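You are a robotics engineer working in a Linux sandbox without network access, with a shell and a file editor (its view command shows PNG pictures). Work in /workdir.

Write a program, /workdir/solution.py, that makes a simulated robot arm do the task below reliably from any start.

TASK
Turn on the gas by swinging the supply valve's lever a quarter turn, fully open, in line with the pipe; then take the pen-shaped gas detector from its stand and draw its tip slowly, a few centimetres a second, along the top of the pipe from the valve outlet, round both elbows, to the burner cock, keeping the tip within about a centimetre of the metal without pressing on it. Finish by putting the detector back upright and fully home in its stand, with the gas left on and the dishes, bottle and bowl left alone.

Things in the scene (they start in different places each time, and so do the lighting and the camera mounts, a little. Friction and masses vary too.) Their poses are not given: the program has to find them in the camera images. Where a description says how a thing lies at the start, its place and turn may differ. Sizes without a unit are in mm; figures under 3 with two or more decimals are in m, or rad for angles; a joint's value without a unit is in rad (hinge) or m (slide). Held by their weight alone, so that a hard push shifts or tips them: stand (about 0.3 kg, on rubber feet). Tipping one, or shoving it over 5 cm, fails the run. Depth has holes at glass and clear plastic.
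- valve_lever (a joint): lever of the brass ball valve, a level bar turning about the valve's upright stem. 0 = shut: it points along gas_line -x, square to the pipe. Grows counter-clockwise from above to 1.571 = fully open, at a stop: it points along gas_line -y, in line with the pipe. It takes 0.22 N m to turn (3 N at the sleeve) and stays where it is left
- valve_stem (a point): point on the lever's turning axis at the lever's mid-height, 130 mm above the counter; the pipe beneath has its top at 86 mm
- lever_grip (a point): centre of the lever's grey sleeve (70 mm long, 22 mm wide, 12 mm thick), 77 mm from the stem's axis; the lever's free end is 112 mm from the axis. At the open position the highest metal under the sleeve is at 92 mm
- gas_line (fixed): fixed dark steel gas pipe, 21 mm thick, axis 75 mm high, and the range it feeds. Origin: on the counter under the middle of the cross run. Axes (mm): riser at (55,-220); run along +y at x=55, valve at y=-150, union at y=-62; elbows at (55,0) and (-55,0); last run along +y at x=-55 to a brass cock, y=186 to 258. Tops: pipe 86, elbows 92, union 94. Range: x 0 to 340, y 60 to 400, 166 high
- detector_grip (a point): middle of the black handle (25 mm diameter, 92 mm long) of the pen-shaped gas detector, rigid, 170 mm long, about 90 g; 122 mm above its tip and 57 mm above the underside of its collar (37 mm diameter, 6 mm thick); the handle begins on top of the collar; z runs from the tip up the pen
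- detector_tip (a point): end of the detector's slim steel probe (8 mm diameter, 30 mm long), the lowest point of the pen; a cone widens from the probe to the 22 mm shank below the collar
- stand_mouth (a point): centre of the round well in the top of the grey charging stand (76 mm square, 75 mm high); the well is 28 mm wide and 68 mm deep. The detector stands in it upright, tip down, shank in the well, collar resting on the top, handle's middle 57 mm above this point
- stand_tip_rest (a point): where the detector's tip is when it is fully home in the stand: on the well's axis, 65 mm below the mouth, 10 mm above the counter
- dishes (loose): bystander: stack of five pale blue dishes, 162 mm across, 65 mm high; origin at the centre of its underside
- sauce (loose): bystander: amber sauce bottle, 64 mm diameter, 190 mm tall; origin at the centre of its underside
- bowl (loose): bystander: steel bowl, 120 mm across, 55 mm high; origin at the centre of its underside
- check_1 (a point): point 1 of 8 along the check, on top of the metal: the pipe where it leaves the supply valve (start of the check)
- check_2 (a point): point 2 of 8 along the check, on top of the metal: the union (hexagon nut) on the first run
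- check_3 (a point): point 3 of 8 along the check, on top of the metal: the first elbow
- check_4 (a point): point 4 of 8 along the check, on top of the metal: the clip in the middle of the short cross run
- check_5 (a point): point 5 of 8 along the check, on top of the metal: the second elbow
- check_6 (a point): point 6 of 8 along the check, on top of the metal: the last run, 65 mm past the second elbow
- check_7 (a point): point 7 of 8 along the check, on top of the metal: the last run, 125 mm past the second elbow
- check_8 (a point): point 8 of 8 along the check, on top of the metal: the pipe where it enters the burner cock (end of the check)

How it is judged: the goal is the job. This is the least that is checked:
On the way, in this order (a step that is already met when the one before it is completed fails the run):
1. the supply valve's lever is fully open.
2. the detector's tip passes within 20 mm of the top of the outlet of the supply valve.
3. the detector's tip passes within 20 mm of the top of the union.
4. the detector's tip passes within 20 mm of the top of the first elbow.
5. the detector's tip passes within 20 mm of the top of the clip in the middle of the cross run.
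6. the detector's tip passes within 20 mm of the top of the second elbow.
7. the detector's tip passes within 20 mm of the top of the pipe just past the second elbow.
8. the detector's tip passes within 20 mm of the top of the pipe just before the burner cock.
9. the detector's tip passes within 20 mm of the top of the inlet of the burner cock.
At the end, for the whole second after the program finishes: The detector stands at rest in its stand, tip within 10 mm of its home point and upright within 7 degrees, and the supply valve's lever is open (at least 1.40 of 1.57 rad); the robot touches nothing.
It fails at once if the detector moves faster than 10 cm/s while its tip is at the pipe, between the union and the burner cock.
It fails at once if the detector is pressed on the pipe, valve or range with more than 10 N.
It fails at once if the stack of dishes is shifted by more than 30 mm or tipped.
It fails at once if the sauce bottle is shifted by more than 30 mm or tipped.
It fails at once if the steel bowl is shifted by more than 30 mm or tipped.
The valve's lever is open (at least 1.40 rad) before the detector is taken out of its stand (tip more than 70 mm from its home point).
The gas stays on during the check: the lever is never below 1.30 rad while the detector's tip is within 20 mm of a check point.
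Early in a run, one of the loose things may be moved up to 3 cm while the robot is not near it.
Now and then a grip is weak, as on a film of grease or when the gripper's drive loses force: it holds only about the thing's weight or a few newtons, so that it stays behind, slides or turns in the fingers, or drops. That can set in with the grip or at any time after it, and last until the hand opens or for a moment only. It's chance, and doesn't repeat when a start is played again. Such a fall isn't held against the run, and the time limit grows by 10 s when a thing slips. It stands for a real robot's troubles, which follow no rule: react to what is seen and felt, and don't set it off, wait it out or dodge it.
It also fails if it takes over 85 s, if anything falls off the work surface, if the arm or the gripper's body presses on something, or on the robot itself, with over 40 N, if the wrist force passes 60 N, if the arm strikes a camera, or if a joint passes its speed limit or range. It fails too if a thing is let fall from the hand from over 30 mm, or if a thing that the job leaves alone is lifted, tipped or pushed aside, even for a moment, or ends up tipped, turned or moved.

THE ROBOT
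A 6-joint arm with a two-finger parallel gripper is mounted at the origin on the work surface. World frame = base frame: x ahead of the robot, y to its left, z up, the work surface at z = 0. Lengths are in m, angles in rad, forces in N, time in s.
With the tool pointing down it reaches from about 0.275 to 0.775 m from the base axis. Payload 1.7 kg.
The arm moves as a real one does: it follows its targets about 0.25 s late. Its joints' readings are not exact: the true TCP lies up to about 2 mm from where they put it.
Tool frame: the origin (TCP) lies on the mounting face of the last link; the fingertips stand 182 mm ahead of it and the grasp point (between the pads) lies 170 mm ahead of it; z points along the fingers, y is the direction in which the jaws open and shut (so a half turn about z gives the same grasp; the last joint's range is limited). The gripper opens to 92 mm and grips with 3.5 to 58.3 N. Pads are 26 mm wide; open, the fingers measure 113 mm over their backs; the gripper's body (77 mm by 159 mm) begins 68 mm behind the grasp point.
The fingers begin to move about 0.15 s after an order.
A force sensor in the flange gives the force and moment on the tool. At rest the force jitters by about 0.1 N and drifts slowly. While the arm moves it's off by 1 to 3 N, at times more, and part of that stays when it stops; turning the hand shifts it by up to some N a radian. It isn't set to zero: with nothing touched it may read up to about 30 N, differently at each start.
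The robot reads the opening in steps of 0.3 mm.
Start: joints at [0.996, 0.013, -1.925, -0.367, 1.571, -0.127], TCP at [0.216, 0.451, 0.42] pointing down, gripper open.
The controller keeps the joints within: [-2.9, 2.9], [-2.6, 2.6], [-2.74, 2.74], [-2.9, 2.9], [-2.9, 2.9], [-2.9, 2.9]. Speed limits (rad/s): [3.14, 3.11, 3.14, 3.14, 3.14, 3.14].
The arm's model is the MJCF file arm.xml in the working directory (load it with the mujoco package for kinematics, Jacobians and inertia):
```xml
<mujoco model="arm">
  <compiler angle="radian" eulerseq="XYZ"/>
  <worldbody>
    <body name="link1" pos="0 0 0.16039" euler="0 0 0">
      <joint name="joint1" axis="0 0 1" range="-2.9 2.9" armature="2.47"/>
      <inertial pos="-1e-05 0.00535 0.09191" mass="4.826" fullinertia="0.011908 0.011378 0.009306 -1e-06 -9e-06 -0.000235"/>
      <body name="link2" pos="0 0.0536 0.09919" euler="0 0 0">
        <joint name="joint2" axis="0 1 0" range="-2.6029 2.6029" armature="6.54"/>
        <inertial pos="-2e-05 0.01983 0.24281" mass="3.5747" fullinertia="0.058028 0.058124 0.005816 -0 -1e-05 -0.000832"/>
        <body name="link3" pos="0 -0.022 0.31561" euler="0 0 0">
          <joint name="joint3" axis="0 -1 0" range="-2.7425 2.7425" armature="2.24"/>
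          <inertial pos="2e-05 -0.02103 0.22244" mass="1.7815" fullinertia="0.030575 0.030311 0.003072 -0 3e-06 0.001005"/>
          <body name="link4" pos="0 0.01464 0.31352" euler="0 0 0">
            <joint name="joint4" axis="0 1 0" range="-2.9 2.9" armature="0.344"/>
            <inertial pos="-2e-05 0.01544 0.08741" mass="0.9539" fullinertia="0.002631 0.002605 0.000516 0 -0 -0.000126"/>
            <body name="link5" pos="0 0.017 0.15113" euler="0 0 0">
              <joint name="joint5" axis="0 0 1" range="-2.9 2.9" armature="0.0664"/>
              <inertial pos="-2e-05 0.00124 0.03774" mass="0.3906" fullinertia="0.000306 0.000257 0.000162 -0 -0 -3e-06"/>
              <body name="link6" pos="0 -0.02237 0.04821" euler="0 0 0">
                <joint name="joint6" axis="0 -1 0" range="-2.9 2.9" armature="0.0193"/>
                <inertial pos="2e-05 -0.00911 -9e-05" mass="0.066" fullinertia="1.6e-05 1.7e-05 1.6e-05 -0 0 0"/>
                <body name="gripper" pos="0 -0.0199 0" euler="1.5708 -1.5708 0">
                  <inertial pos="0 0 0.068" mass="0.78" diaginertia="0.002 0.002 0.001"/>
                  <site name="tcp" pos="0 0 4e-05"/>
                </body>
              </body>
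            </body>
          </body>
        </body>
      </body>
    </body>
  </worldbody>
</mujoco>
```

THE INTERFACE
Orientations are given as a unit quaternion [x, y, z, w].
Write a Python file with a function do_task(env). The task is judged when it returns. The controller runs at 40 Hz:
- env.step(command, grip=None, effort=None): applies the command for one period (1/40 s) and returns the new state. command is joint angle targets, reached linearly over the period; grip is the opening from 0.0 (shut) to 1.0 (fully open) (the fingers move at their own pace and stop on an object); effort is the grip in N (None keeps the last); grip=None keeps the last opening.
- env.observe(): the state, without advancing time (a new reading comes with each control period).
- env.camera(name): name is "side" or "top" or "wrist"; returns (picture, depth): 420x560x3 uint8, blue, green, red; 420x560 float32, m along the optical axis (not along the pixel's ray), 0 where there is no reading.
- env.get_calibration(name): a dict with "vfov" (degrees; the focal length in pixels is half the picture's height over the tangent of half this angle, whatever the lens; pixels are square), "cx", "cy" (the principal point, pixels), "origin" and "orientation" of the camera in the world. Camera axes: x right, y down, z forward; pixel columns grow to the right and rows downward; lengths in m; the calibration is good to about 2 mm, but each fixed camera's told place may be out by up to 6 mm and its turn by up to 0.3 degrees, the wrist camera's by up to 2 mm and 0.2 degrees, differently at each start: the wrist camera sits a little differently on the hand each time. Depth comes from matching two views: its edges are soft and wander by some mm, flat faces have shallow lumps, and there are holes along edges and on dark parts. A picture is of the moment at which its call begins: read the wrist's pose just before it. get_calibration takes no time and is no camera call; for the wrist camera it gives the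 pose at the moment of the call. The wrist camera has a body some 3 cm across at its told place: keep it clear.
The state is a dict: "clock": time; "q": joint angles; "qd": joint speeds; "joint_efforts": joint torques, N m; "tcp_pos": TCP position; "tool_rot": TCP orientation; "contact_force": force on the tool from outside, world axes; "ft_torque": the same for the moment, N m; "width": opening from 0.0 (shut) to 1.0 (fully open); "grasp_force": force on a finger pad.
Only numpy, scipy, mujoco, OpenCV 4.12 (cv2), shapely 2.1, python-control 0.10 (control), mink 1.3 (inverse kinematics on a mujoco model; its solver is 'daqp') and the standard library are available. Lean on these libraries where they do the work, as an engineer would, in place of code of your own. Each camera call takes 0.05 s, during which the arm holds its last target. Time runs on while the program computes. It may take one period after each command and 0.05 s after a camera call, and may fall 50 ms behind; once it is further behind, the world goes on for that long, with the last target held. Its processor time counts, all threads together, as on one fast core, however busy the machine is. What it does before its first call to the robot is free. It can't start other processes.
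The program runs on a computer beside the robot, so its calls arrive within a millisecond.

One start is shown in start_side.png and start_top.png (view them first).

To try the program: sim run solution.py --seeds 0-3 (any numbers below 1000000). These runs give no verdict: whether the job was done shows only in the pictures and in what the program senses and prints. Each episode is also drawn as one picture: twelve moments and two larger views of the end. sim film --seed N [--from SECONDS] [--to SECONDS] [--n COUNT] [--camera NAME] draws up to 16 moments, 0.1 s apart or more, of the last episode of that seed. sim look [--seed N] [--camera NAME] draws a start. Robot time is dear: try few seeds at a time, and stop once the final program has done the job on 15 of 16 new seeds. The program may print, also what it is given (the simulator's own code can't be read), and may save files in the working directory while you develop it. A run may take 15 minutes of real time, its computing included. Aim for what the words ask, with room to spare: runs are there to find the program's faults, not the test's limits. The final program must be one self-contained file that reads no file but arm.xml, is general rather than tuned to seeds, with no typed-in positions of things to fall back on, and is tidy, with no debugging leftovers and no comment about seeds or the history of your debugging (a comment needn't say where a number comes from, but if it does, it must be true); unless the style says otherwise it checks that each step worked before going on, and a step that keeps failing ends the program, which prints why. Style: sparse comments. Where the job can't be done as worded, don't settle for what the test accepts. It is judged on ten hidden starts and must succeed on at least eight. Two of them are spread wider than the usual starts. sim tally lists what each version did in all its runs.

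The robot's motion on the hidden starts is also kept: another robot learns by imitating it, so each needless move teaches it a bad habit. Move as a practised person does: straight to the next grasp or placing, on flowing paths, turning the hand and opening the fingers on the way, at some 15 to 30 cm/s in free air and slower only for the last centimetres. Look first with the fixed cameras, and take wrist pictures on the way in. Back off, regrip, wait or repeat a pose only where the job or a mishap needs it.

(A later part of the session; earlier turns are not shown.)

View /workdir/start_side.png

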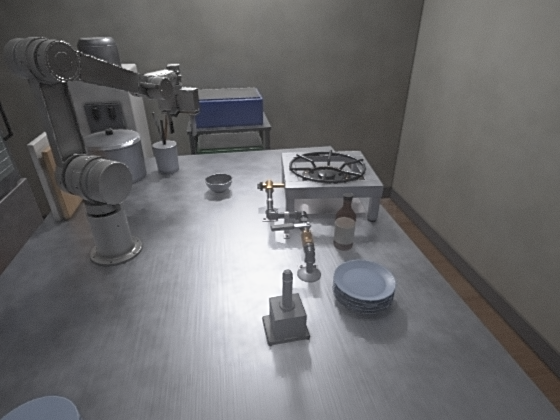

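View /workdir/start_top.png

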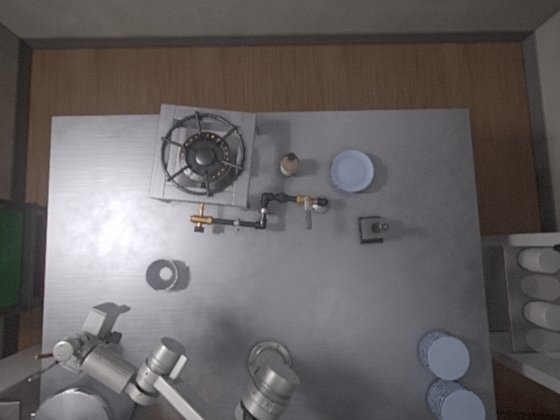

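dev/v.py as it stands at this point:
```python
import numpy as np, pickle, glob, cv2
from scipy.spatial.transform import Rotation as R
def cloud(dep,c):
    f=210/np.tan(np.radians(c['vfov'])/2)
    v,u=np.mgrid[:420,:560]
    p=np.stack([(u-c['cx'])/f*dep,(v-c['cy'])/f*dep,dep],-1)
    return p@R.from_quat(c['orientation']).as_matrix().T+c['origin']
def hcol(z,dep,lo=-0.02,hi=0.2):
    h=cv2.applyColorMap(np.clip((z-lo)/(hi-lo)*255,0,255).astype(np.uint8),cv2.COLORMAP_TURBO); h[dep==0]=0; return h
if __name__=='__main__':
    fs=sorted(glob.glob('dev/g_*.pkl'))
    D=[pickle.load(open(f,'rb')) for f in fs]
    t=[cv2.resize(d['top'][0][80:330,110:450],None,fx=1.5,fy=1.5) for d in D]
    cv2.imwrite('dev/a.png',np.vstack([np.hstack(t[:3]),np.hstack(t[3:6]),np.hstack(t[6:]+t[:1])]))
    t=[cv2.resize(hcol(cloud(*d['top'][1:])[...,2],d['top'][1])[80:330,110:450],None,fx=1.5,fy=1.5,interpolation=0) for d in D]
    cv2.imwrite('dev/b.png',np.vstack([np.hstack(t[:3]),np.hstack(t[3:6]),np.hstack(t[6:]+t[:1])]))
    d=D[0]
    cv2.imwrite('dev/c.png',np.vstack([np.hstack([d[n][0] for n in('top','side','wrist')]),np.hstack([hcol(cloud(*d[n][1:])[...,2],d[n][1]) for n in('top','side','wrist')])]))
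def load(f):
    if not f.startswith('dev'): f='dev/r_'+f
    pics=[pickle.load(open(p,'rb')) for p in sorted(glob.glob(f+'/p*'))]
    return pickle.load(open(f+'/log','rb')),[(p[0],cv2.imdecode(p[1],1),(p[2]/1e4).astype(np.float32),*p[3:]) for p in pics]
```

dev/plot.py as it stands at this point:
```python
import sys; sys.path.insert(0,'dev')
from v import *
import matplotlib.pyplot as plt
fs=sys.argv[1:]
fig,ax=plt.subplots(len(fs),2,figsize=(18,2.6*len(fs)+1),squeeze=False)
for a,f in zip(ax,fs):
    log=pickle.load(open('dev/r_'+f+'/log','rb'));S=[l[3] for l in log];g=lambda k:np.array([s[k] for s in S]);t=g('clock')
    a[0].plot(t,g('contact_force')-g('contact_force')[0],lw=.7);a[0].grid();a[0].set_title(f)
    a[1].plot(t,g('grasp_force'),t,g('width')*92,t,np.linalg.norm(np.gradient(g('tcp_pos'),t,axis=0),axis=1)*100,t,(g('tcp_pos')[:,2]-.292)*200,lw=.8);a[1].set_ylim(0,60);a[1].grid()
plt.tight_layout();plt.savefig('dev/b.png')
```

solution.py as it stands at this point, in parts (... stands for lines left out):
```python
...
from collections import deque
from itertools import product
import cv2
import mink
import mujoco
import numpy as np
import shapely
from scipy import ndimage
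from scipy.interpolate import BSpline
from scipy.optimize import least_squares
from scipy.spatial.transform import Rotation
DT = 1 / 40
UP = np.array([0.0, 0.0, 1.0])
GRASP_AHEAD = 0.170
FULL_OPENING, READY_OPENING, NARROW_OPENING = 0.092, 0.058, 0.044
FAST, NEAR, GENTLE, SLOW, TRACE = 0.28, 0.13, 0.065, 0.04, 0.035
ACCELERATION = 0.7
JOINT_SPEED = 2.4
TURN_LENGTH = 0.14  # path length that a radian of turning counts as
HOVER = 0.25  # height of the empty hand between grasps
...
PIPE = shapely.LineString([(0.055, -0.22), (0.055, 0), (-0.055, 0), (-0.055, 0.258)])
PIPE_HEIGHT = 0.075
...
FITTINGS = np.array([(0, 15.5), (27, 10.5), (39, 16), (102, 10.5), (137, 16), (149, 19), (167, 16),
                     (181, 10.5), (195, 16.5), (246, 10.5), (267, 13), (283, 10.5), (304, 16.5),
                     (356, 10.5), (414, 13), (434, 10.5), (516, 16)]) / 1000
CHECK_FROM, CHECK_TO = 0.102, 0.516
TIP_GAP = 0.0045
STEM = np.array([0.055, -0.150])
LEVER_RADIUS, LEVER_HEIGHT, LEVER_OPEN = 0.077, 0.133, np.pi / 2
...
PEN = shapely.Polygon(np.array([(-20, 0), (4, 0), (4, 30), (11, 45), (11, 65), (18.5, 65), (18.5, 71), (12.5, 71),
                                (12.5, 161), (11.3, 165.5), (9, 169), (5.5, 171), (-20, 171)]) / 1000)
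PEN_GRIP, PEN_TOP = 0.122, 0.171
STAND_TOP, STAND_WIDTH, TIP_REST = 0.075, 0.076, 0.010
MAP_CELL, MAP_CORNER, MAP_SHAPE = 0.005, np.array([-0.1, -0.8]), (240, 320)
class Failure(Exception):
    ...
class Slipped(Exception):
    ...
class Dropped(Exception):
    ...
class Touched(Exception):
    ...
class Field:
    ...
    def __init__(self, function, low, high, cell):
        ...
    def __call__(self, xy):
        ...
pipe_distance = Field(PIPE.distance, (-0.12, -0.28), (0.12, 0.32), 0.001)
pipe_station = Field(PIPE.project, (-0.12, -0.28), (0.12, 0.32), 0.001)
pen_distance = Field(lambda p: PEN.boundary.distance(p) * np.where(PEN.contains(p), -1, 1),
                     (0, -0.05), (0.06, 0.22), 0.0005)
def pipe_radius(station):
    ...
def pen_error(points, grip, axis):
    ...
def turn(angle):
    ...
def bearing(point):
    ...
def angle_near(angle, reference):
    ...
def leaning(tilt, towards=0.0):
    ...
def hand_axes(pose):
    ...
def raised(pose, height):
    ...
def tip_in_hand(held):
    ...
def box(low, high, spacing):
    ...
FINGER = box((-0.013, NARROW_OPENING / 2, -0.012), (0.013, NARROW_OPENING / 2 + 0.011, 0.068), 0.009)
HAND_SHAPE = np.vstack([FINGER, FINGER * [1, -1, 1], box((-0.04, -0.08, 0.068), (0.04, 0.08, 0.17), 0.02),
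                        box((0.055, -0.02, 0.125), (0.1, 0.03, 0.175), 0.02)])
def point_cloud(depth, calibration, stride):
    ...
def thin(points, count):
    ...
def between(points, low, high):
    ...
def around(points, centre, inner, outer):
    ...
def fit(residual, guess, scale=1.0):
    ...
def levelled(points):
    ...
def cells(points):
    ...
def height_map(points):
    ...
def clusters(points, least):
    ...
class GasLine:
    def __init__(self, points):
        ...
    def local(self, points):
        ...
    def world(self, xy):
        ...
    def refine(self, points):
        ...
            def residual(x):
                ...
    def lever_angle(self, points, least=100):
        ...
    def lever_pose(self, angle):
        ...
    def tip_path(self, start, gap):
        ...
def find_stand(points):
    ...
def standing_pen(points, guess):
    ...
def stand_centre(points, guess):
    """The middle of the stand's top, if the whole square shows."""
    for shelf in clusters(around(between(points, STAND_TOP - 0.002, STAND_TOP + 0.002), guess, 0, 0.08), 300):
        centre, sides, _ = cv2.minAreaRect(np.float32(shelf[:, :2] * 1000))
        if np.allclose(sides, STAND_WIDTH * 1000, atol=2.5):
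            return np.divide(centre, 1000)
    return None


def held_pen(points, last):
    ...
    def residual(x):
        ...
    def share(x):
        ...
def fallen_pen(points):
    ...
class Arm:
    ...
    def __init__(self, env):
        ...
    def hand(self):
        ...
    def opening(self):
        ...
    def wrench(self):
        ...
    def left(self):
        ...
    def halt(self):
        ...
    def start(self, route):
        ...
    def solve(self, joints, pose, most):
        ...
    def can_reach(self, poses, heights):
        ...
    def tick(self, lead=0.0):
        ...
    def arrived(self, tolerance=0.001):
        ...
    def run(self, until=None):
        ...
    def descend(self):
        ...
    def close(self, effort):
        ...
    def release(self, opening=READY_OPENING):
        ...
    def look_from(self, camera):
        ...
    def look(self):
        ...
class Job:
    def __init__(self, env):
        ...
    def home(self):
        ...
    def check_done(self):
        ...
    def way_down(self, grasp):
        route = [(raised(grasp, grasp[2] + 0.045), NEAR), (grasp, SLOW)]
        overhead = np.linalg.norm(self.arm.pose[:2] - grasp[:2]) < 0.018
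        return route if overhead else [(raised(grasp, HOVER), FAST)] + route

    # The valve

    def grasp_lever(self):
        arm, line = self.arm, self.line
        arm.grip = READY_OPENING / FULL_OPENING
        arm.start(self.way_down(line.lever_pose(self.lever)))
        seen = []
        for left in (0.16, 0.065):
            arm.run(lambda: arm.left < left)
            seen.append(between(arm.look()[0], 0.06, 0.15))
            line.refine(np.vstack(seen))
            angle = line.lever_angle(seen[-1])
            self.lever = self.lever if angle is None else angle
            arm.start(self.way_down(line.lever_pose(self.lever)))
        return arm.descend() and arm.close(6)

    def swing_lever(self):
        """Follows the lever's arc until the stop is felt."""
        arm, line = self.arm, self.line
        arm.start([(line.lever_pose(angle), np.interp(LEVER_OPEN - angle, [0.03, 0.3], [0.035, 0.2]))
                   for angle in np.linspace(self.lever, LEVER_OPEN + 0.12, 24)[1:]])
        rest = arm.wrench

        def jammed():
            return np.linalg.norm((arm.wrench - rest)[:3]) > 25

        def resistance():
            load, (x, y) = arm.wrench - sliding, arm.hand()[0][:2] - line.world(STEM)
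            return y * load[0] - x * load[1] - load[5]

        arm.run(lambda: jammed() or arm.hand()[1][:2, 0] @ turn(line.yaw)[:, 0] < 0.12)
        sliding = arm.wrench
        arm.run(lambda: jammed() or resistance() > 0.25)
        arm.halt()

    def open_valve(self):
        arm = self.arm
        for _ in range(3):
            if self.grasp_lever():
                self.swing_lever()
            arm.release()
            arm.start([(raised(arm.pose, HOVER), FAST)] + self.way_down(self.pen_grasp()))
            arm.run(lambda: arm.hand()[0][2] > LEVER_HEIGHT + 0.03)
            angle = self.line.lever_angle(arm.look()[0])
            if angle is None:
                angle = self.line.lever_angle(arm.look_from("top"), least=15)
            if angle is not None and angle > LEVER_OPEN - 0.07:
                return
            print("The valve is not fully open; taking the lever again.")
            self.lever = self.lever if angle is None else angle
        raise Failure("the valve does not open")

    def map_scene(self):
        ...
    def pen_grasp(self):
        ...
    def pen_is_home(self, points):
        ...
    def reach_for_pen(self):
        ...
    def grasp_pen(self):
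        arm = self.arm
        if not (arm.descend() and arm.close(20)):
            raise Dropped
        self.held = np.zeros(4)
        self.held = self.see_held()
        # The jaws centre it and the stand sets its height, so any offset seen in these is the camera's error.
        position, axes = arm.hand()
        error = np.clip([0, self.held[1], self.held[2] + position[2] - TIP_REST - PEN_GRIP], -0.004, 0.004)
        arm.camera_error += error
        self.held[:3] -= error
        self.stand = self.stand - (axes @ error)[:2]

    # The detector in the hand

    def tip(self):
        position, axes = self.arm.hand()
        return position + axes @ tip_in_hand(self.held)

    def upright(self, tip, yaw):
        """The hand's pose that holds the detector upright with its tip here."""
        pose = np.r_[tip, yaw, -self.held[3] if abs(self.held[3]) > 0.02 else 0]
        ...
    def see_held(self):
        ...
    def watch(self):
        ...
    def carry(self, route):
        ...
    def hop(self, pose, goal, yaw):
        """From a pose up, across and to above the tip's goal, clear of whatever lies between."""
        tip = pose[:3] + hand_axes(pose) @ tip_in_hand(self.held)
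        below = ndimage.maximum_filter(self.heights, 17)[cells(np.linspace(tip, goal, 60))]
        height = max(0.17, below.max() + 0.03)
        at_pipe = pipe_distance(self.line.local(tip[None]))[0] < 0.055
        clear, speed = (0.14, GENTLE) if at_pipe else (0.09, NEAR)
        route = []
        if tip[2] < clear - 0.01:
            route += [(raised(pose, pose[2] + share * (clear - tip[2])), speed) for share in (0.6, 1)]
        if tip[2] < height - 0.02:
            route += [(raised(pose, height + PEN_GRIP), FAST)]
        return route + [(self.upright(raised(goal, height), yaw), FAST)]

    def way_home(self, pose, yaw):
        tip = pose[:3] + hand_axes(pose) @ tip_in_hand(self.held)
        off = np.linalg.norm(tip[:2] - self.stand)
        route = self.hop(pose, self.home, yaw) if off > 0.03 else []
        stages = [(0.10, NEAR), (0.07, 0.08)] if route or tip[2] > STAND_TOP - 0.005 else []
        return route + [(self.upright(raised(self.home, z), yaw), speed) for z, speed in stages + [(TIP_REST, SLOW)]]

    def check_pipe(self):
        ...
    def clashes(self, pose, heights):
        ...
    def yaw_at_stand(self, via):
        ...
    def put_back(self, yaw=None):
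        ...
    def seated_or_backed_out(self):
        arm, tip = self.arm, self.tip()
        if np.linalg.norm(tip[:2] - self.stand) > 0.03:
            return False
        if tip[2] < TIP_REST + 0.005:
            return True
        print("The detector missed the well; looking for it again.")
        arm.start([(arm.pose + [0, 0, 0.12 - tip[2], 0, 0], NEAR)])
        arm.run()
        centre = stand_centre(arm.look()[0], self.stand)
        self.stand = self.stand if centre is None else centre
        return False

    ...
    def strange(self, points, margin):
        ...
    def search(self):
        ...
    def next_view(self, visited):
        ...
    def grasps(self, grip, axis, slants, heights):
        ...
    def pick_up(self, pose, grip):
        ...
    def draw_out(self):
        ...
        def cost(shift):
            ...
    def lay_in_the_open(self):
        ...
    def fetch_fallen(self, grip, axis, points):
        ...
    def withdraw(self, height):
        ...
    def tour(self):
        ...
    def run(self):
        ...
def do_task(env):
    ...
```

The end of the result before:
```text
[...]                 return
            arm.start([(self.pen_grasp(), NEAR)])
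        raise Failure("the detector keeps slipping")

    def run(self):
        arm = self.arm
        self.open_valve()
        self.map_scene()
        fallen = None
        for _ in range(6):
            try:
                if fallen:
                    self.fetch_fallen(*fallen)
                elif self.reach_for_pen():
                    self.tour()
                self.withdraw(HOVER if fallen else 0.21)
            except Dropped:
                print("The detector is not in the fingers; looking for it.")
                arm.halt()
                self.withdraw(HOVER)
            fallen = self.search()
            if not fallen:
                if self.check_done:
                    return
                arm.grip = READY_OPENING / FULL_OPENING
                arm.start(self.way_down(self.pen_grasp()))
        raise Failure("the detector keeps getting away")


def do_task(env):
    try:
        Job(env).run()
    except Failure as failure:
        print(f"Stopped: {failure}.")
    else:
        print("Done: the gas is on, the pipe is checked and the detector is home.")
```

```bash
cd /workdir; python - <<'E'
s=open('solution.py').read()
def rep(a,b,n=1):
    global s
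    assert s.count(a)==n,a
    s=s.replace(a,b)
rep("def grasp_lever(self):\n","def grasp_lever(self, seen):\n        \"\"\"Closes on the sleeve, adding the wrist's views of the gas line to `seen` on the way.\"\"\"\n")
rep("        seen = []\n        for left in (0.16","        for left in (0.16")
rep('"""Follows the lever\'s arc until the stop is felt."""','"""Follows the lever\'s arc to the stop; True if the stop is felt."""')
rep("""        arm.run(lambda: jammed() or resistance() > 0.25)
        arm.halt()
""","""        felt = arm.run(lambda: jammed() or resistance() > 0.32)
        arm.halt()
        return felt
""")
rep("""        arm = self.arm
        for _ in range(3):
            if self.grasp_lever():
                self.swing_lever()
""","""        arm, seen = self.arm, []
        for _ in range(3):
            felt = self.grasp_lever(seen) and self.swing_lever()
""")
rep("angle > LEVER_OPEN - 0.07:","angle > LEVER_OPEN - (0.06 if felt else 0.01):")
rep("""    def tip(self):
        position""","""    def tip_at(self, pose):
        return pose[:3] + hand_axes(pose) @ tip_in_hand(self.held)

    def tip(self):
        position""")
rep("tip = pose[:3] + hand_axes(pose) @ tip_in_hand(self.held)","tip = self.tip_at(pose)",2)
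open('solution.py','w').write(s)
E
cat > dev/t9.py <<'E'
import sys; sys.path[:0]=['dev','.']
from v import *
from solution import *
T=[pickle.load(open(f,'rb'))['top'][1:] for f in glob.glob('dev/g_*')]
for f in glob.glob('dev/r_*'):
    p=pickle.load(open(f+'/p000','rb'));T.append(((p[2]/1e4).astype(np.float32),p[3]))
out=[]
for d,c in T:
    P=levelled(point_cloud(d,c,1));L=GasLine(P);s=find_stand(P);sh=around(P,s,.02,.036)[:,2]
    oth=[np.mean(abs(around(P,np.median(t,0),.02,.036)[:,2]-.075)<.01) for t in clusters(between(P,.155,.195),8) if np.linalg.norm(np.median(t,0)[:2]-s)>.02 and len(around(P,np.median(t,0),.02,.036))>20]
    out.append((len(around(between(P,.155,.195),s,0,.03)),np.mean(abs(sh-.075)<.01),max(oth),len(around(between(P,.128,.146),L.world(STEM),.045,.108)),*L.origin,L.yaw,*s))
np.set_printoptions(precision=2,suppress=True);print(np.min(out,0),np.max(out,0),sep='\n')
E
python dev/t9.py
cat > dev/f2.py <<'E'

class _Fault:
    def __init__(s,env): s.e=env;s.t0=None
    def __getattr__(s,k): return getattr(s.e,k)
    def step(s,c,grip=None,effort=None):
        t=s.e.observe()['clock']
        if s.t0 is None and effort==6 and grip==0: s.t0=t
        if s.t0 and s.t0+1.2<t<s.t0+3 and grip==0: grip=.6
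        return s.e.step(c,grip=grip,effort=effort)
_job=do_task
def do_task(env): _job(_Fault(env))
_gp=Job.grasp_pen
def _g(s):
    _gp(s)
    if not hasattr(s,'once'): s.once=1;s.stand=s.stand+[.016,.012];s.gap=-.002
Job.grasp_pen=_g
E
cat solution.py dev/dbg.py dev/f2.py dev/rec.py > dev/inj_2.py; sim run dev/inj_2.py --seeds 27
```

```text
[33.    0.71  0.13 59.    0.48 -0.13 -0.25  0.35 -0.47]
[47.    0.9   0.28 83.    0.64  0.17  0.1   0.58 -0.28]
seed 27: ran (30.25 s, 0.15 s of it while the program computed)
  peaks (forces smoothed over 0.04 s; joint_speed as a share of its limit): {'wrist_N': 36.72, 'joint_speed': 0.4}
  printed:
    5.10-7.45 swing_lever 1.68
    lever 1.5095156617541918
    The valve is not fully open; taking the lever again.
    lever 1.504420385367025
    lever 1.5007815950784138
    10.38-10.93 swing_lever 1.57
    lever 1.577310282142661
    0.00-11.80 open_valve (array([ 0.495 , -0.0865]), np.float64(-0.14), array([ 0.3958, -0.4318]))
    12.75-14.45 grasp_pen (array([-0.0004,  0.    , -0.0001, -0.0025]), array([ 0.    , -0.0008, -0.0002]), array([ 0.3874, -0.4358]))
    14.45-19.32 carry ! Touched (array([ 0.54  , -0.1624,  0.0921]), np.float64(0.151))
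    The tip touched the pipe; going on a little higher.
    19.45-19.55 watch ! Slipped (array([-0.0004,  0.0001, -0.0001,  0.03  ]), array([ 0.5366, -0.1652,  0.0915]), np.float64(0.151))
    19.32-19.55 carry ! Slipped (array([ 0.5366, -0.1652,  0.0915]), np.float64(0.151))
    The detector slipped; taking it back to the stand.
    19.55-22.65 carry ! Touched (array([ 0.4074, -0.4292,  0.0737]), np.float64(0.151))
    The detector missed the well; looking for it again.
    23.88-24.73 carry ! Touched (array([ 0.4068, -0.4287,  0.0737]), np.float64(0.151))
    The detector missed the well; looking for it again.
    26.68-26.77 watch ! Slipped (array([-0.0003, -0.    ,  0.0001,  0.0064]), array([ 0.4084, -0.426 ,  0.0739]), np.float64(0.151))
    25.93-26.77 carry ! Slipped (array([ 0.4084, -0.426 ,  0.0739]), np.float64(0.151))
    26.77-27.68 carry ! Touched (array([ 0.4074, -0.4294,  0.0737]), np.float64(0.151))
    The detector missed the well; looking for it again.
    Stopped: the detector does not go into its stand.
    REC dev/r_235122102
seed 27 drawn, picture: /workdir/pics/film_35_27.png
1 run
```

```bash
cd /workdir; python dev/plot.py 235122102; cat > dev/t10.py <<'E'
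import sys; sys.path[:0]=['dev','.']
from v import *
from solution import *
log,pics=load('235122102')
for i,p in enumerate(pics):
    if p[4]['clock']>21.3:
        P=levelled(point_cloud(p[2],p[3],2))
        print(i,round(p[4]['clock'],2),p[4]['tcp_pos'][2].round(3),[(len(s),np.round(cv2.minAreaRect(np.float32(s[:,:2]*1000))[:2],1).tolist()) for s in clusters(around(between(P,.073,.077),np.array([.403,-.424]),0,.08),100)])
F0=np.mean([l[3]['contact_force'] for l in log if 17.3<l[3]['clock']<17.8],0)
for l in log:
    s=l[3]
    if 18.8<s['clock']<19.9 or 22.3<s['clock']<23.1: print(round(s['clock'],2),(s['contact_force']-F0).round(1),s['tcp_pos'].round(4))
E
python dev/t10.py
```

View /workdir/dev/b.png

```text
41 21.5 0.464 []
42 21.73 0.455 [(132, [[373.0, -404.0], [56.2, 30.1]])]
43 21.95 0.438 [(492, [[389.9, -433.6], [72.7, 73.1]])]
44 22.18 0.408 [(589, [[389.6, -433.6], [71.1, 73.4]])]
45 22.4 0.38 [(641, [[388.8, -434.2], [73.0, 72.5]])]
46 22.57 0.366 [(710, [[389.5, -434.7], [74.3, 74.6]])]
47 23.8 0.412 [(589, [[391.1, -435.6], [71.3, 72.6]])]
48 24.02 0.412 [(586, [[391.2, -435.6], [71.3, 72.5]])]
49 24.25 0.407 [(605, [[390.8, -435.8], [72.2, 71.8]])]
50 24.48 0.379 [(611, [[392.4, -434.0], [68.6, 72.8]])]
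51 24.65 0.366 [(672, [[391.1, -436.8], [73.9, 72.7]])]
52 25.85 0.412 [(564, [[394.1, -437.7], [72.5, 73.3]])]
53 26.07 0.412 [(567, [[393.3, -439.2], [75.3, 73.3]])]
54 26.3 0.406 [(577, [[393.6, -438.4], [73.5, 72.6]])]
55 26.52 0.379 [(580, [[396.5, -432.3], [60.9, 72.8]])]
56 26.7 0.366 [(618, [[393.0, -441.0], [77.9, 72.8]])]
57 26.93 0.366 [(632, [[396.1, -440.2], [72.2, 73.4]])]
58 27.15 0.368 [(559, [[401.6, -429.8], [48.4, 74.0]])]
59 27.38 0.376 [(620, [[398.3, -436.7], [62.4, 73.6]])]
60 27.6 0.366 [(666, [[397.3, -439.3], [68.9, 73.6]])]
61 28.8 0.412 [(583, [[397.3, -442.7], [73.3, 73.6]])]
18.82 [-0.2 -0.5 -0.6] [ 0.5378 -0.178   0.3819]
18.85 [-0.2 -0.6 -1. ] [ 0.5379 -0.1772  0.3821]
18.88 [ 0.  -0.9 -0.6] [ 0.538  -0.1763  0.3823]
18.95 [-0.  -0.4 -0.6] [ 0.5384 -0.1737  0.3829]
18.98 [-0.6 -0.3 -0.5] [ 0.5385 -0.1729  0.383 ]
19.0 [-0.4 -0.1 -0.4] [ 0.5386 -0.172   0.3832]
19.02 [-0.2  0.1 -0.5] [ 0.5387 -0.1712  0.3834]
19.05 [ 0.1 -0.1 -0.4] [ 0.5388 -0.1703  0.3835]
19.07 [ 0.4  0.  -0.8] [ 0.5389 -0.1695  0.3836]
19.1 [ 0.1 -0.4  0.3] [ 0.5391 -0.1686  0.3837]
19.18 [ 0.4 -0.4 -0.4] [ 0.5394 -0.166   0.3839]
19.2 [-0.3 -1.7 -0.9] [ 0.5395 -0.1652  0.3839]
19.23 [-0.4 -2.1 -1. ] [ 0.5396 -0.1644  0.384 ]
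19.25 [-0.  -2.2 -0.9] [ 0.5397 -0.1636  0.3841]
19.32 [ 0.1 -1.9 -0.6] [ 0.54   -0.162   0.3842]
19.35 [-0.1 -1.8 -0.5] [ 0.54   -0.1619  0.3842]
19.38 [-0.4 -2.1 -0.4] [ 0.54   -0.1619  0.3842]
19.4 [-0.4 -2.3 -0.3] [ 0.54   -0.1619  0.3842]
19.43 [-0.  -2.  -0.2] [ 0.5399 -0.1619  0.3842]
19.45 [-0.1 -2.  -0.4] [ 0.5399 -0.1619  0.3841]
19.48 [-0.1 -2.  -0.2] [ 0.5399 -0.1619  0.384 ]
19.55 [ 0.1 -2.  -0.7] [ 0.5398 -0.1618  0.3836]
19.57 [-0.6 -2.6 -1.1] [ 0.5397 -0.1618  0.3837]
19.6 [-0.4 -2.1 -1.3] [ 0.5397 -0.162   0.3841]
19.62 [-0.6 -1.1 -1.1] [ 0.5397 -0.1622  0.3846]
19.65 [-0.5 -0.2 -0.6] [ 0.5398 -0.1625  0.3852]
19.68 [-0.   0.1 -0.6] [ 0.5398 -0.1629  0.386 ]
19.7 [-0.4  0.3 -0.7] [ 0.5398 -0.1633  0.3867]
19.77 [ 0.4  0.4 -1.5] [ 0.5397 -0.1644  0.3893]
19.8 [ 0.5  0.2 -1. ] [ 0.5397 -0.1648  0.3903]
19.82 [ 0.1  0.4 -1.1] [ 0.5396 -0.1651  0.3914]
19.85 [-0.4  0.4 -1.2] [ 0.5396 -0.1654  0.3926]
19.88 [ 0.3  0.6 -1.3] [ 0.5396 -0.1656  0.3938]
22.32 [1.1 0.2 0.1] [ 0.4017 -0.4276  0.3884]
22.35 [1.2 0.3 0.7] [ 0.4017 -0.4277  0.3856]
22.38 [0.5 0.3 0.4] [ 0.4016 -0.4278  0.3828]
22.4 [-0.1  0.4 -0.1] [ 0.4016 -0.4279  0.3802]
22.48 [-0.5  0.6 -0.7] [ 0.4015 -0.428   0.3726]
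22.5 [-1.2  0.6 -0.7] [ 0.4015 -0.428   0.3702]
22.52 [-0.9  0.4 -0.7] [ 0.4015 -0.428   0.3678]
22.55 [-5.3  3.3 27.2] [ 0.4015 -0.4281  0.3663]
22.57 [-12.4   9.3  33. ] [ 0.4017 -0.4285  0.3659]
22.65 [-7.7  8.5 33.3] [ 0.4021 -0.429   0.3657]
22.68 [-7.8  8.7 31.3] [ 0.4021 -0.429   0.3657]
22.7 [-7.8  8.2 29.8] [ 0.4021 -0.4291  0.3657]
22.73 [-7.3  7.7 29.2] [ 0.4021 -0.4291  0.3657]
22.75 [-6.1  6.9 26.1] [ 0.4022 -0.4292  0.3658]
22.77 [-4.7  5.6 22.4] [ 0.4022 -0.4293  0.3659]
22.8 [-3.   3.9 18.4] [ 0.4023 -0.4293  0.366 ]
22.82 [-1.5  1.5 13.4] [ 0.4023 -0.4293  0.3662]
22.85 [ 0.5 -0.   8.9] [ 0.4023 -0.4293  0.3664]
22.88 [ 2.3 -2.1  4.1] [ 0.4023 -0.4293  0.3666]
22.9 [ 0.9 -1.9  1.3] [ 0.4022 -0.4293  0.3668]
22.93 [ 0.1 -0.7 -0.8] [ 0.4022 -0.4291  0.367 ]
22.95 [-0.  -0.1 -2.3] [ 0.402  -0.429   0.3673]
22.98 [-1.2  0.7 -2.5] [ 0.4019 -0.4288  0.368 ]
23.0 [-0.8 -0.1 -3.2] [ 0.4019 -0.4288  0.3694]
23.02 [-0.3  0.2 -2.9] [ 0.4019 -0.4288  0.3715]
23.05 [-0.7  0.3 -2.5] [ 0.4019 -0.4288  0.3742]
23.07 [ 0.1  0.4 -1. ] [ 0.4019 -0.4289  0.3773]
```

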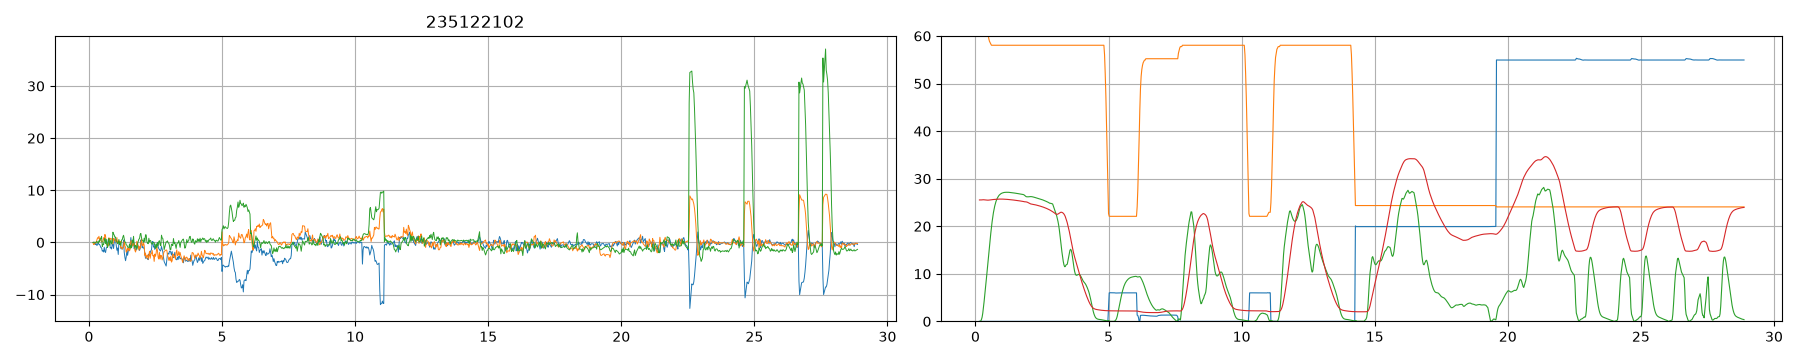

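```bash
cd /workdir; python - <<'E'
s=open('solution.py').read()
def rep(a,b,n=1):
    global s
    assert s.count(a)==n,a
    s=s.replace(a,b)
rep("STAND_WIDTH * 1000, atol=2.5)","STAND_WIDTH * 1000, atol=7)")
rep("[(0.10, NEAR), (0.07, 0.08)]","[(0.11, NEAR), (0.08, GENTLE)]")
rep("0.12 - tip[2]","0.13 - tip[2]")
open('solution.py','w').write(s)
E
cat solution.py dev/dbg.py dev/f2.py dev/rec.py > dev/inj_2.py; sim run dev/inj_2.py --seeds 27
```

```text
seed 27: ran (50.68 s, 0.25 s of it while the program computed)
  peaks (forces smoothed over 0.04 s; joint_speed as a share of its limit): {'wrist_N': 35.7, 'joint_speed': 0.4}
  printed:
    5.10-7.45 swing_lever 1.68
    lever 1.5095156617541918
    The valve is not fully open; taking the lever again.
    lever 1.504420385367025
    lever 1.5007815950784138
    10.38-10.93 swing_lever 1.57
    lever 1.577310282142661
    0.00-11.80 open_valve (array([ 0.495 , -0.0865]), np.float64(-0.14), array([ 0.3958, -0.4318]))
    12.75-14.45 grasp_pen (array([-0.0004,  0.    , -0.0001, -0.0025]), array([ 0.    , -0.0008, -0.0002]), array([ 0.3874, -0.4358]))
    14.45-19.32 carry ! Touched (array([ 0.54  , -0.1624,  0.0921]), np.float64(0.151))
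    The tip touched the pipe; going on a little higher.
    19.45-19.55 watch ! Slipped (array([-0.0004,  0.0001, -0.0001,  0.03  ]), array([ 0.5366, -0.1652,  0.0915]), np.float64(0.151))
    19.32-19.55 carry ! Slipped (array([ 0.5366, -0.1652,  0.0915]), np.float64(0.151))
    The detector slipped; taking it back to the stand.
    19.55-22.80 carry ! Touched (array([ 0.4078, -0.4296,  0.0736]), np.float64(0.151))
    The detector missed the well; looking for it again.
    24.20-26.45 carry (array([ 0.3913, -0.4366,  0.0111]), np.float64(0.151))
    26.80-27.48 grasp_pen (array([0.0012, 0.    , 0.0001, 0.0045]), array([ 0.    , -0.0006, -0.0003]), array([ 0.3912, -0.4366]))
    27.48-31.48 carry ! Touched (array([ 0.5415, -0.1562,  0.0934]), np.float64(0.158))
    The tip touched the pipe; going on a little higher.
    31.48-47.92 carry (array([ 0.3912, -0.4365,  0.0115]), np.float64(0.516))
    49.10-49.20 search [ 0.3923 -0.4365]
    Done: the gas is on, the pipe is checked and the detector is home.
    REC dev/r_235881362
seed 27 drawn, picture: /workdir/pics/film_36_27.png
1 run
```

```bash
cd /workdir; sim run solution.py --seeds 100-103; sim run solution.py --seeds 104-107
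```

```text
seed 100: ran (34.01 s, 0.08 s of it while the program computed)
  peaks (forces smoothed over 0.04 s; joint_speed as a share of its limit): {'wrist_N': 17.57, 'joint_speed': 0.4}
  printed:
    Done: the gas is on, the pipe is checked and the detector is home.
seed 101: ran (34.17 s, 0.07 s of it while the program computed)
  peaks (forces smoothed over 0.04 s; joint_speed as a share of its limit): {'wrist_N': 17.34, 'joint_speed': 0.41}
  printed:
    Done: the gas is on, the pipe is checked and the detector is home.
seed 102: ran (33.88 s, 0.08 s of it while the program computed)
  peaks (forces smoothed over 0.04 s; joint_speed as a share of its limit): {'wrist_N': 16.04, 'joint_speed': 0.41}
  printed:
    Done: the gas is on, the pipe is checked and the detector is home.
seed 103: ran (34.08 s, 0.07 s of it while the program computed)
  peaks (forces smoothed over 0.04 s; joint_speed as a share of its limit): {'wrist_N': 14.93, 'joint_speed': 0.4}
  printed:
    Done: the gas is on, the pipe is checked and the detector is home.
seed 100 drawn, picture: /workdir/pics/film_40_100.png
seed 101 drawn, picture: /workdir/pics/film_40_101.png
seed 102 drawn, picture: /workdir/pics/film_40_102.png
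seed 103 drawn, picture: /workdir/pics/film_40_103.png
4 run
seed 104: ran (33.55 s, 0.1 s of it while the program computed)
  peaks (forces smoothed over 0.04 s; joint_speed as a share of its limit): {'wrist_N': 16.16, 'joint_speed': 0.43}
  printed:
    Done: the gas is on, the pipe is checked and the detector is home.
seed 105: ran (37.61 s, 0.08 s of it while the program computed)
  peaks (forces smoothed over 0.04 s; joint_speed as a share of its limit): {'wrist_N': 17.0, 'joint_speed': 0.42}
  printed:
    The detector slipped; taking it back to the stand.
    Done: the gas is on, the pipe is checked and the detector is home.
seed 106: ran (33.46 s, 0.08 s of it while the program computed)
  peaks (forces smoothed over 0.04 s; joint_speed as a share of its limit): {'wrist_N': 17.06, 'joint_speed': 0.41}
  printed:
    Done: the gas is on, the pipe is checked and the detector is home.
seed 107: ran (36.01 s, 0.08 s of it while the program computed)
  peaks (forces smoothed over 0.04 s; joint_speed as a share of its limit): {'wrist_N': 17.54, 'joint_speed': 0.42}
  printed:
    Done: the gas is on, the pipe is checked and the detector is home.
seed 104 drawn, picture: /workdir/pics/film_44_104.png
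seed 105 drawn, picture: /workdir/pics/film_44_105.png
seed 106 drawn, picture: /workdir/pics/film_44_106.png
seed 107 drawn, picture: /workdir/pics/film_44_107.png
4 run
```

View /workdir/pics/film_44_105.png

```bash
cd /workdir; sim run solution.py --seeds 108-111; sim run solution.py --seeds 112-115
```

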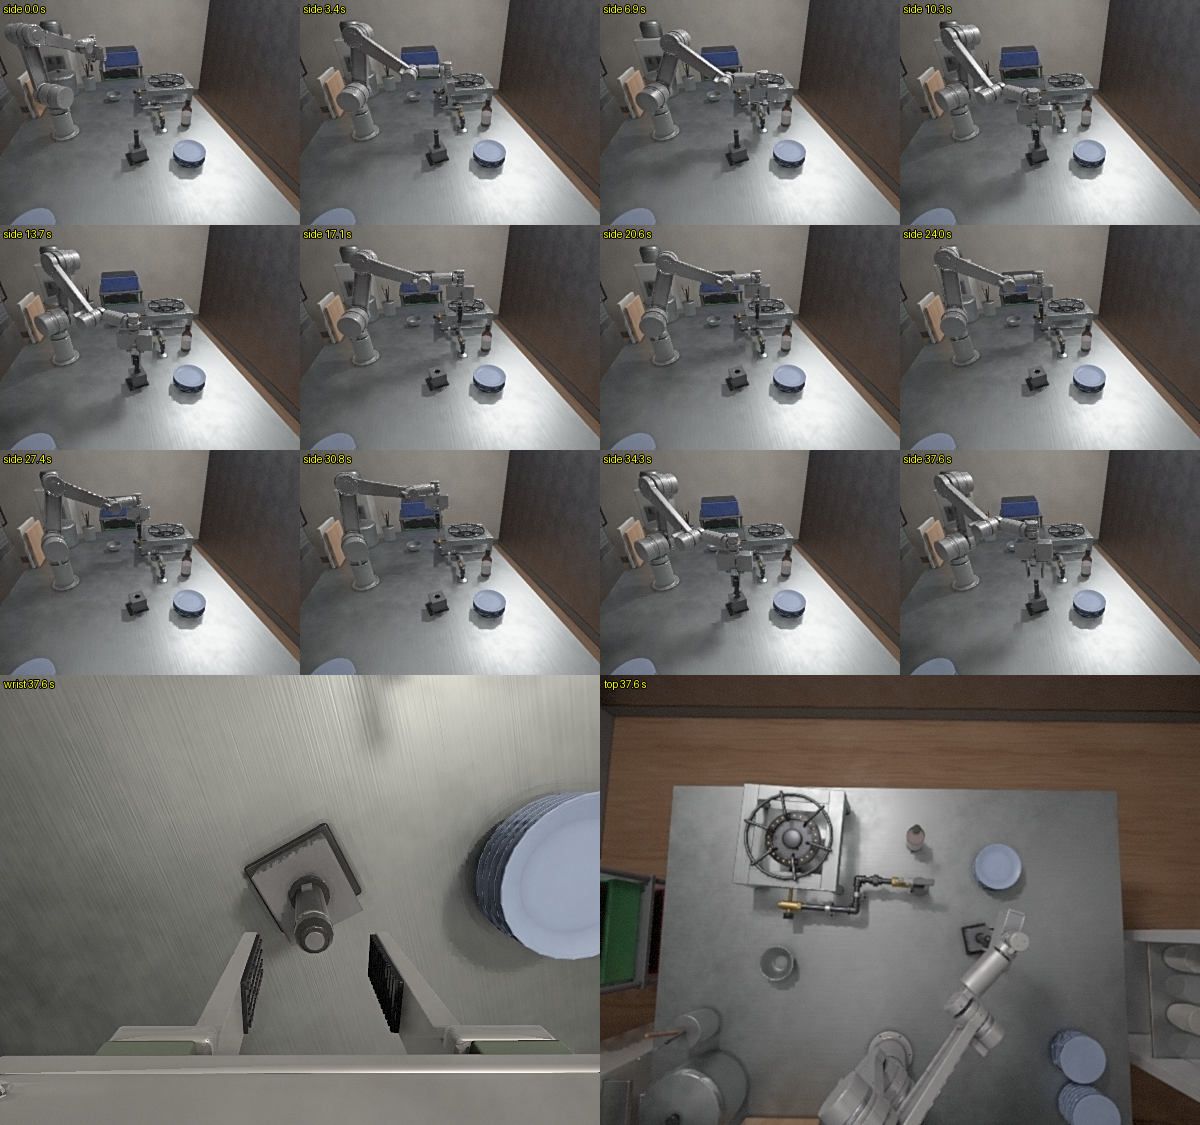

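```text
seed 108: ran (34.02 s, 0.09 s of it while the program computed)
  peaks (forces smoothed over 0.04 s; joint_speed as a share of its limit): {'wrist_N': 16.74, 'joint_speed': 0.41}
  printed:
    Done: the gas is on, the pipe is checked and the detector is home.
seed 109: ran (34.43 s, 0.1 s of it while the program computed)
  peaks (forces smoothed over 0.04 s; joint_speed as a share of its limit): {'wrist_N': 16.26, 'joint_speed': 0.42}
  printed:
    Done: the gas is on, the pipe is checked and the detector is home.
seed 110: ran (38.75 s, 0.07 s of it while the program computed)
  peaks (forces smoothed over 0.04 s; joint_speed as a share of its limit): {'wrist_N': 17.23, 'joint_speed': 0.41}
  printed:
    The detector slipped; taking it back to the stand.
    Done: the gas is on, the pipe is checked and the detector is home.
seed 111: ran (33.28 s, 0.11 s of it while the program computed)
  peaks (forces smoothed over 0.04 s; joint_speed as a share of its limit): {'wrist_N': 15.65, 'joint_speed': 0.4}
  printed:
    Done: the gas is on, the pipe is checked and the detector is home.
seed 108 drawn, picture: /workdir/pics/film_48_108.png
seed 109 drawn, picture: /workdir/pics/film_48_109.png
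seed 110 drawn, picture: /workdir/pics/film_48_110.png
seed 111 drawn, picture: /workdir/pics/film_48_111.png
4 run
seed 112: ran (33.37 s, 0.07 s of it while the program computed)
  peaks (forces smoothed over 0.04 s; joint_speed as a share of its limit): {'wrist_N': 16.69, 'joint_speed': 0.42}
  printed:
    Done: the gas is on, the pipe is checked and the detector is home.
seed 113: ran (34.83 s, 0.08 s of it while the program computed)
  peaks (forces smoothed over 0.04 s; joint_speed as a share of its limit): {'wrist_N': 16.45, 'joint_speed': 0.41}
  printed:
    Done: the gas is on, the pipe is checked and the detector is home.
seed 114: ran (33.03 s, 0.08 s of it while the program computed)
  peaks (forces smoothed over 0.04 s; joint_speed as a share of its limit): {'wrist_N': 16.84, 'joint_speed': 0.41}
  printed:
    Done: the gas is on, the pipe is checked and the detector is home.
seed 115: ran (34.86 s, 0.08 s of it while the program computed)
  peaks (forces smoothed over 0.04 s; joint_speed as a share of its limit): {'wrist_N': 15.65, 'joint_speed': 0.42}
  printed:
    Done: the gas is on, the pipe is checked and the detector is home.
seed 112 drawn, picture: /workdir/pics/film_52_112.png
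seed 113 drawn, picture: /workdir/pics/film_52_113.png
seed 114 drawn, picture: /workdir/pics/film_52_114.png
seed 115 drawn, picture: /workdir/pics/film_52_115.png
4 run
```

```bash
cd /workdir; python - <<'E'
import cv2,glob,numpy as np
T=[]
for s in range(100,116):
    im=cv2.imread(glob.glob(f'pics/film_*_{s}.png')[0])
    t=np.hstack([cv2.resize(im[780:1000,220:410],(150,220)),cv2.resize(im[790:1000,740:1060],(330,220))]);T.append(cv2.putText(t,str(s),(3,18),0,.6,(0,255,0),2))
cv2.imwrite('dev/a.png',np.vstack([np.hstack(T[i:i+4]) for i in range(0,16,4)]))
E
sim tally; grep -n "seed\|debug\|open(" solution.py; wc -l solution.py; rm -rf dev/r_* dev/old dev/g_* __pycache__
```

View /workdir/dev/a.png

```text
versions 1-5: 23 runs
version 6, dev/inj_20.py: 1 runs, on seeds 20; peak wrist force 17 N, highest fall 128 mm, largest shift of a thing to be left alone 0 mm
version 7, dev/inj_21.py: 1 runs, on seeds 21; peak wrist force 17 N, highest fall 2 mm, largest shift of a thing to be left alone 0 mm
version 8, dev/inj_22.py: 1 runs, on seeds 22; peak wrist force 18 N, highest fall 26 mm, largest shift of a thing to be left alone 0 mm
version 9, dev/inj_23.py: 1 runs, on seeds 23; peak wrist force 33 N, highest fall 176 mm, largest shift of a thing to be left alone 0 mm
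version 10, dev/inj_24.py: 1 runs, on seeds 24; peak wrist force 17 N, highest fall 143 mm, largest shift of a thing to be left alone 0 mm
version 11, dev/inj_25.py: 1 runs, on seeds 25; peak wrist force 25 N, highest fall 99 mm, largest shift of a thing to be left alone 0 mm
version 12, dev/try.py: 3 runs, on seeds 24-26; peak wrist force 17 N, highest fall 0 mm, largest shift of a thing to be left alone 0 mm
version 13, dev/inj_25.py: 1 runs, on seeds 25; peak wrist force 26 N, highest fall 117 mm, largest shift of a thing to be left alone 0 mm
version 14, dev/inj_25.py: 1 runs, on seeds 25; peak wrist force 14 N, highest fall 99 mm, largest shift of a thing to be left alone 0 mm
version 15, dev/inj_2.py: 1 runs, on seeds 27; peak wrist force 37 N, highest fall 0 mm, largest shift of a thing to be left alone 0 mm
version 16, dev/inj_2.py: 1 runs, on seeds 27; peak wrist force 36 N, highest fall 0 mm, largest shift of a thing to be left alone 0 mm
version 17, solution.py as it stands: 16 runs, on seeds 100-115; peak wrist force 18 N, highest fall 0 mm, largest shift of a thing to be left alone 0 mm
854:    def lay_in_the_open(self):
880:            return self.lay_in_the_open()
948 solution.py
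```

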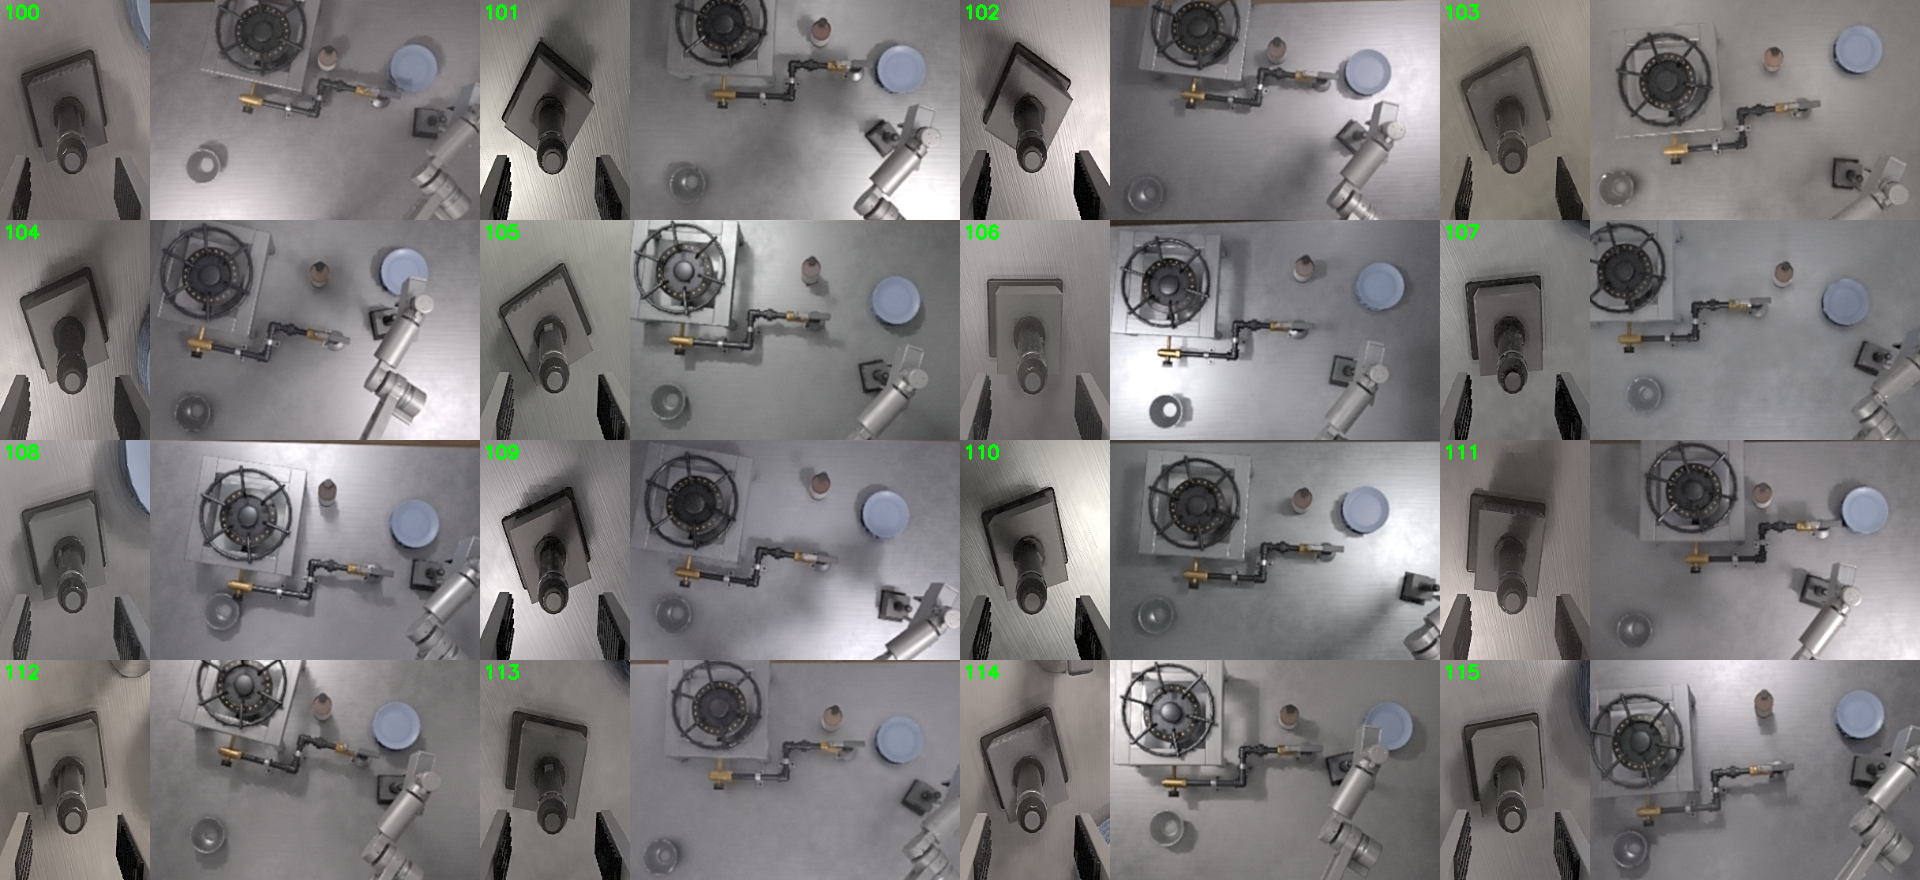

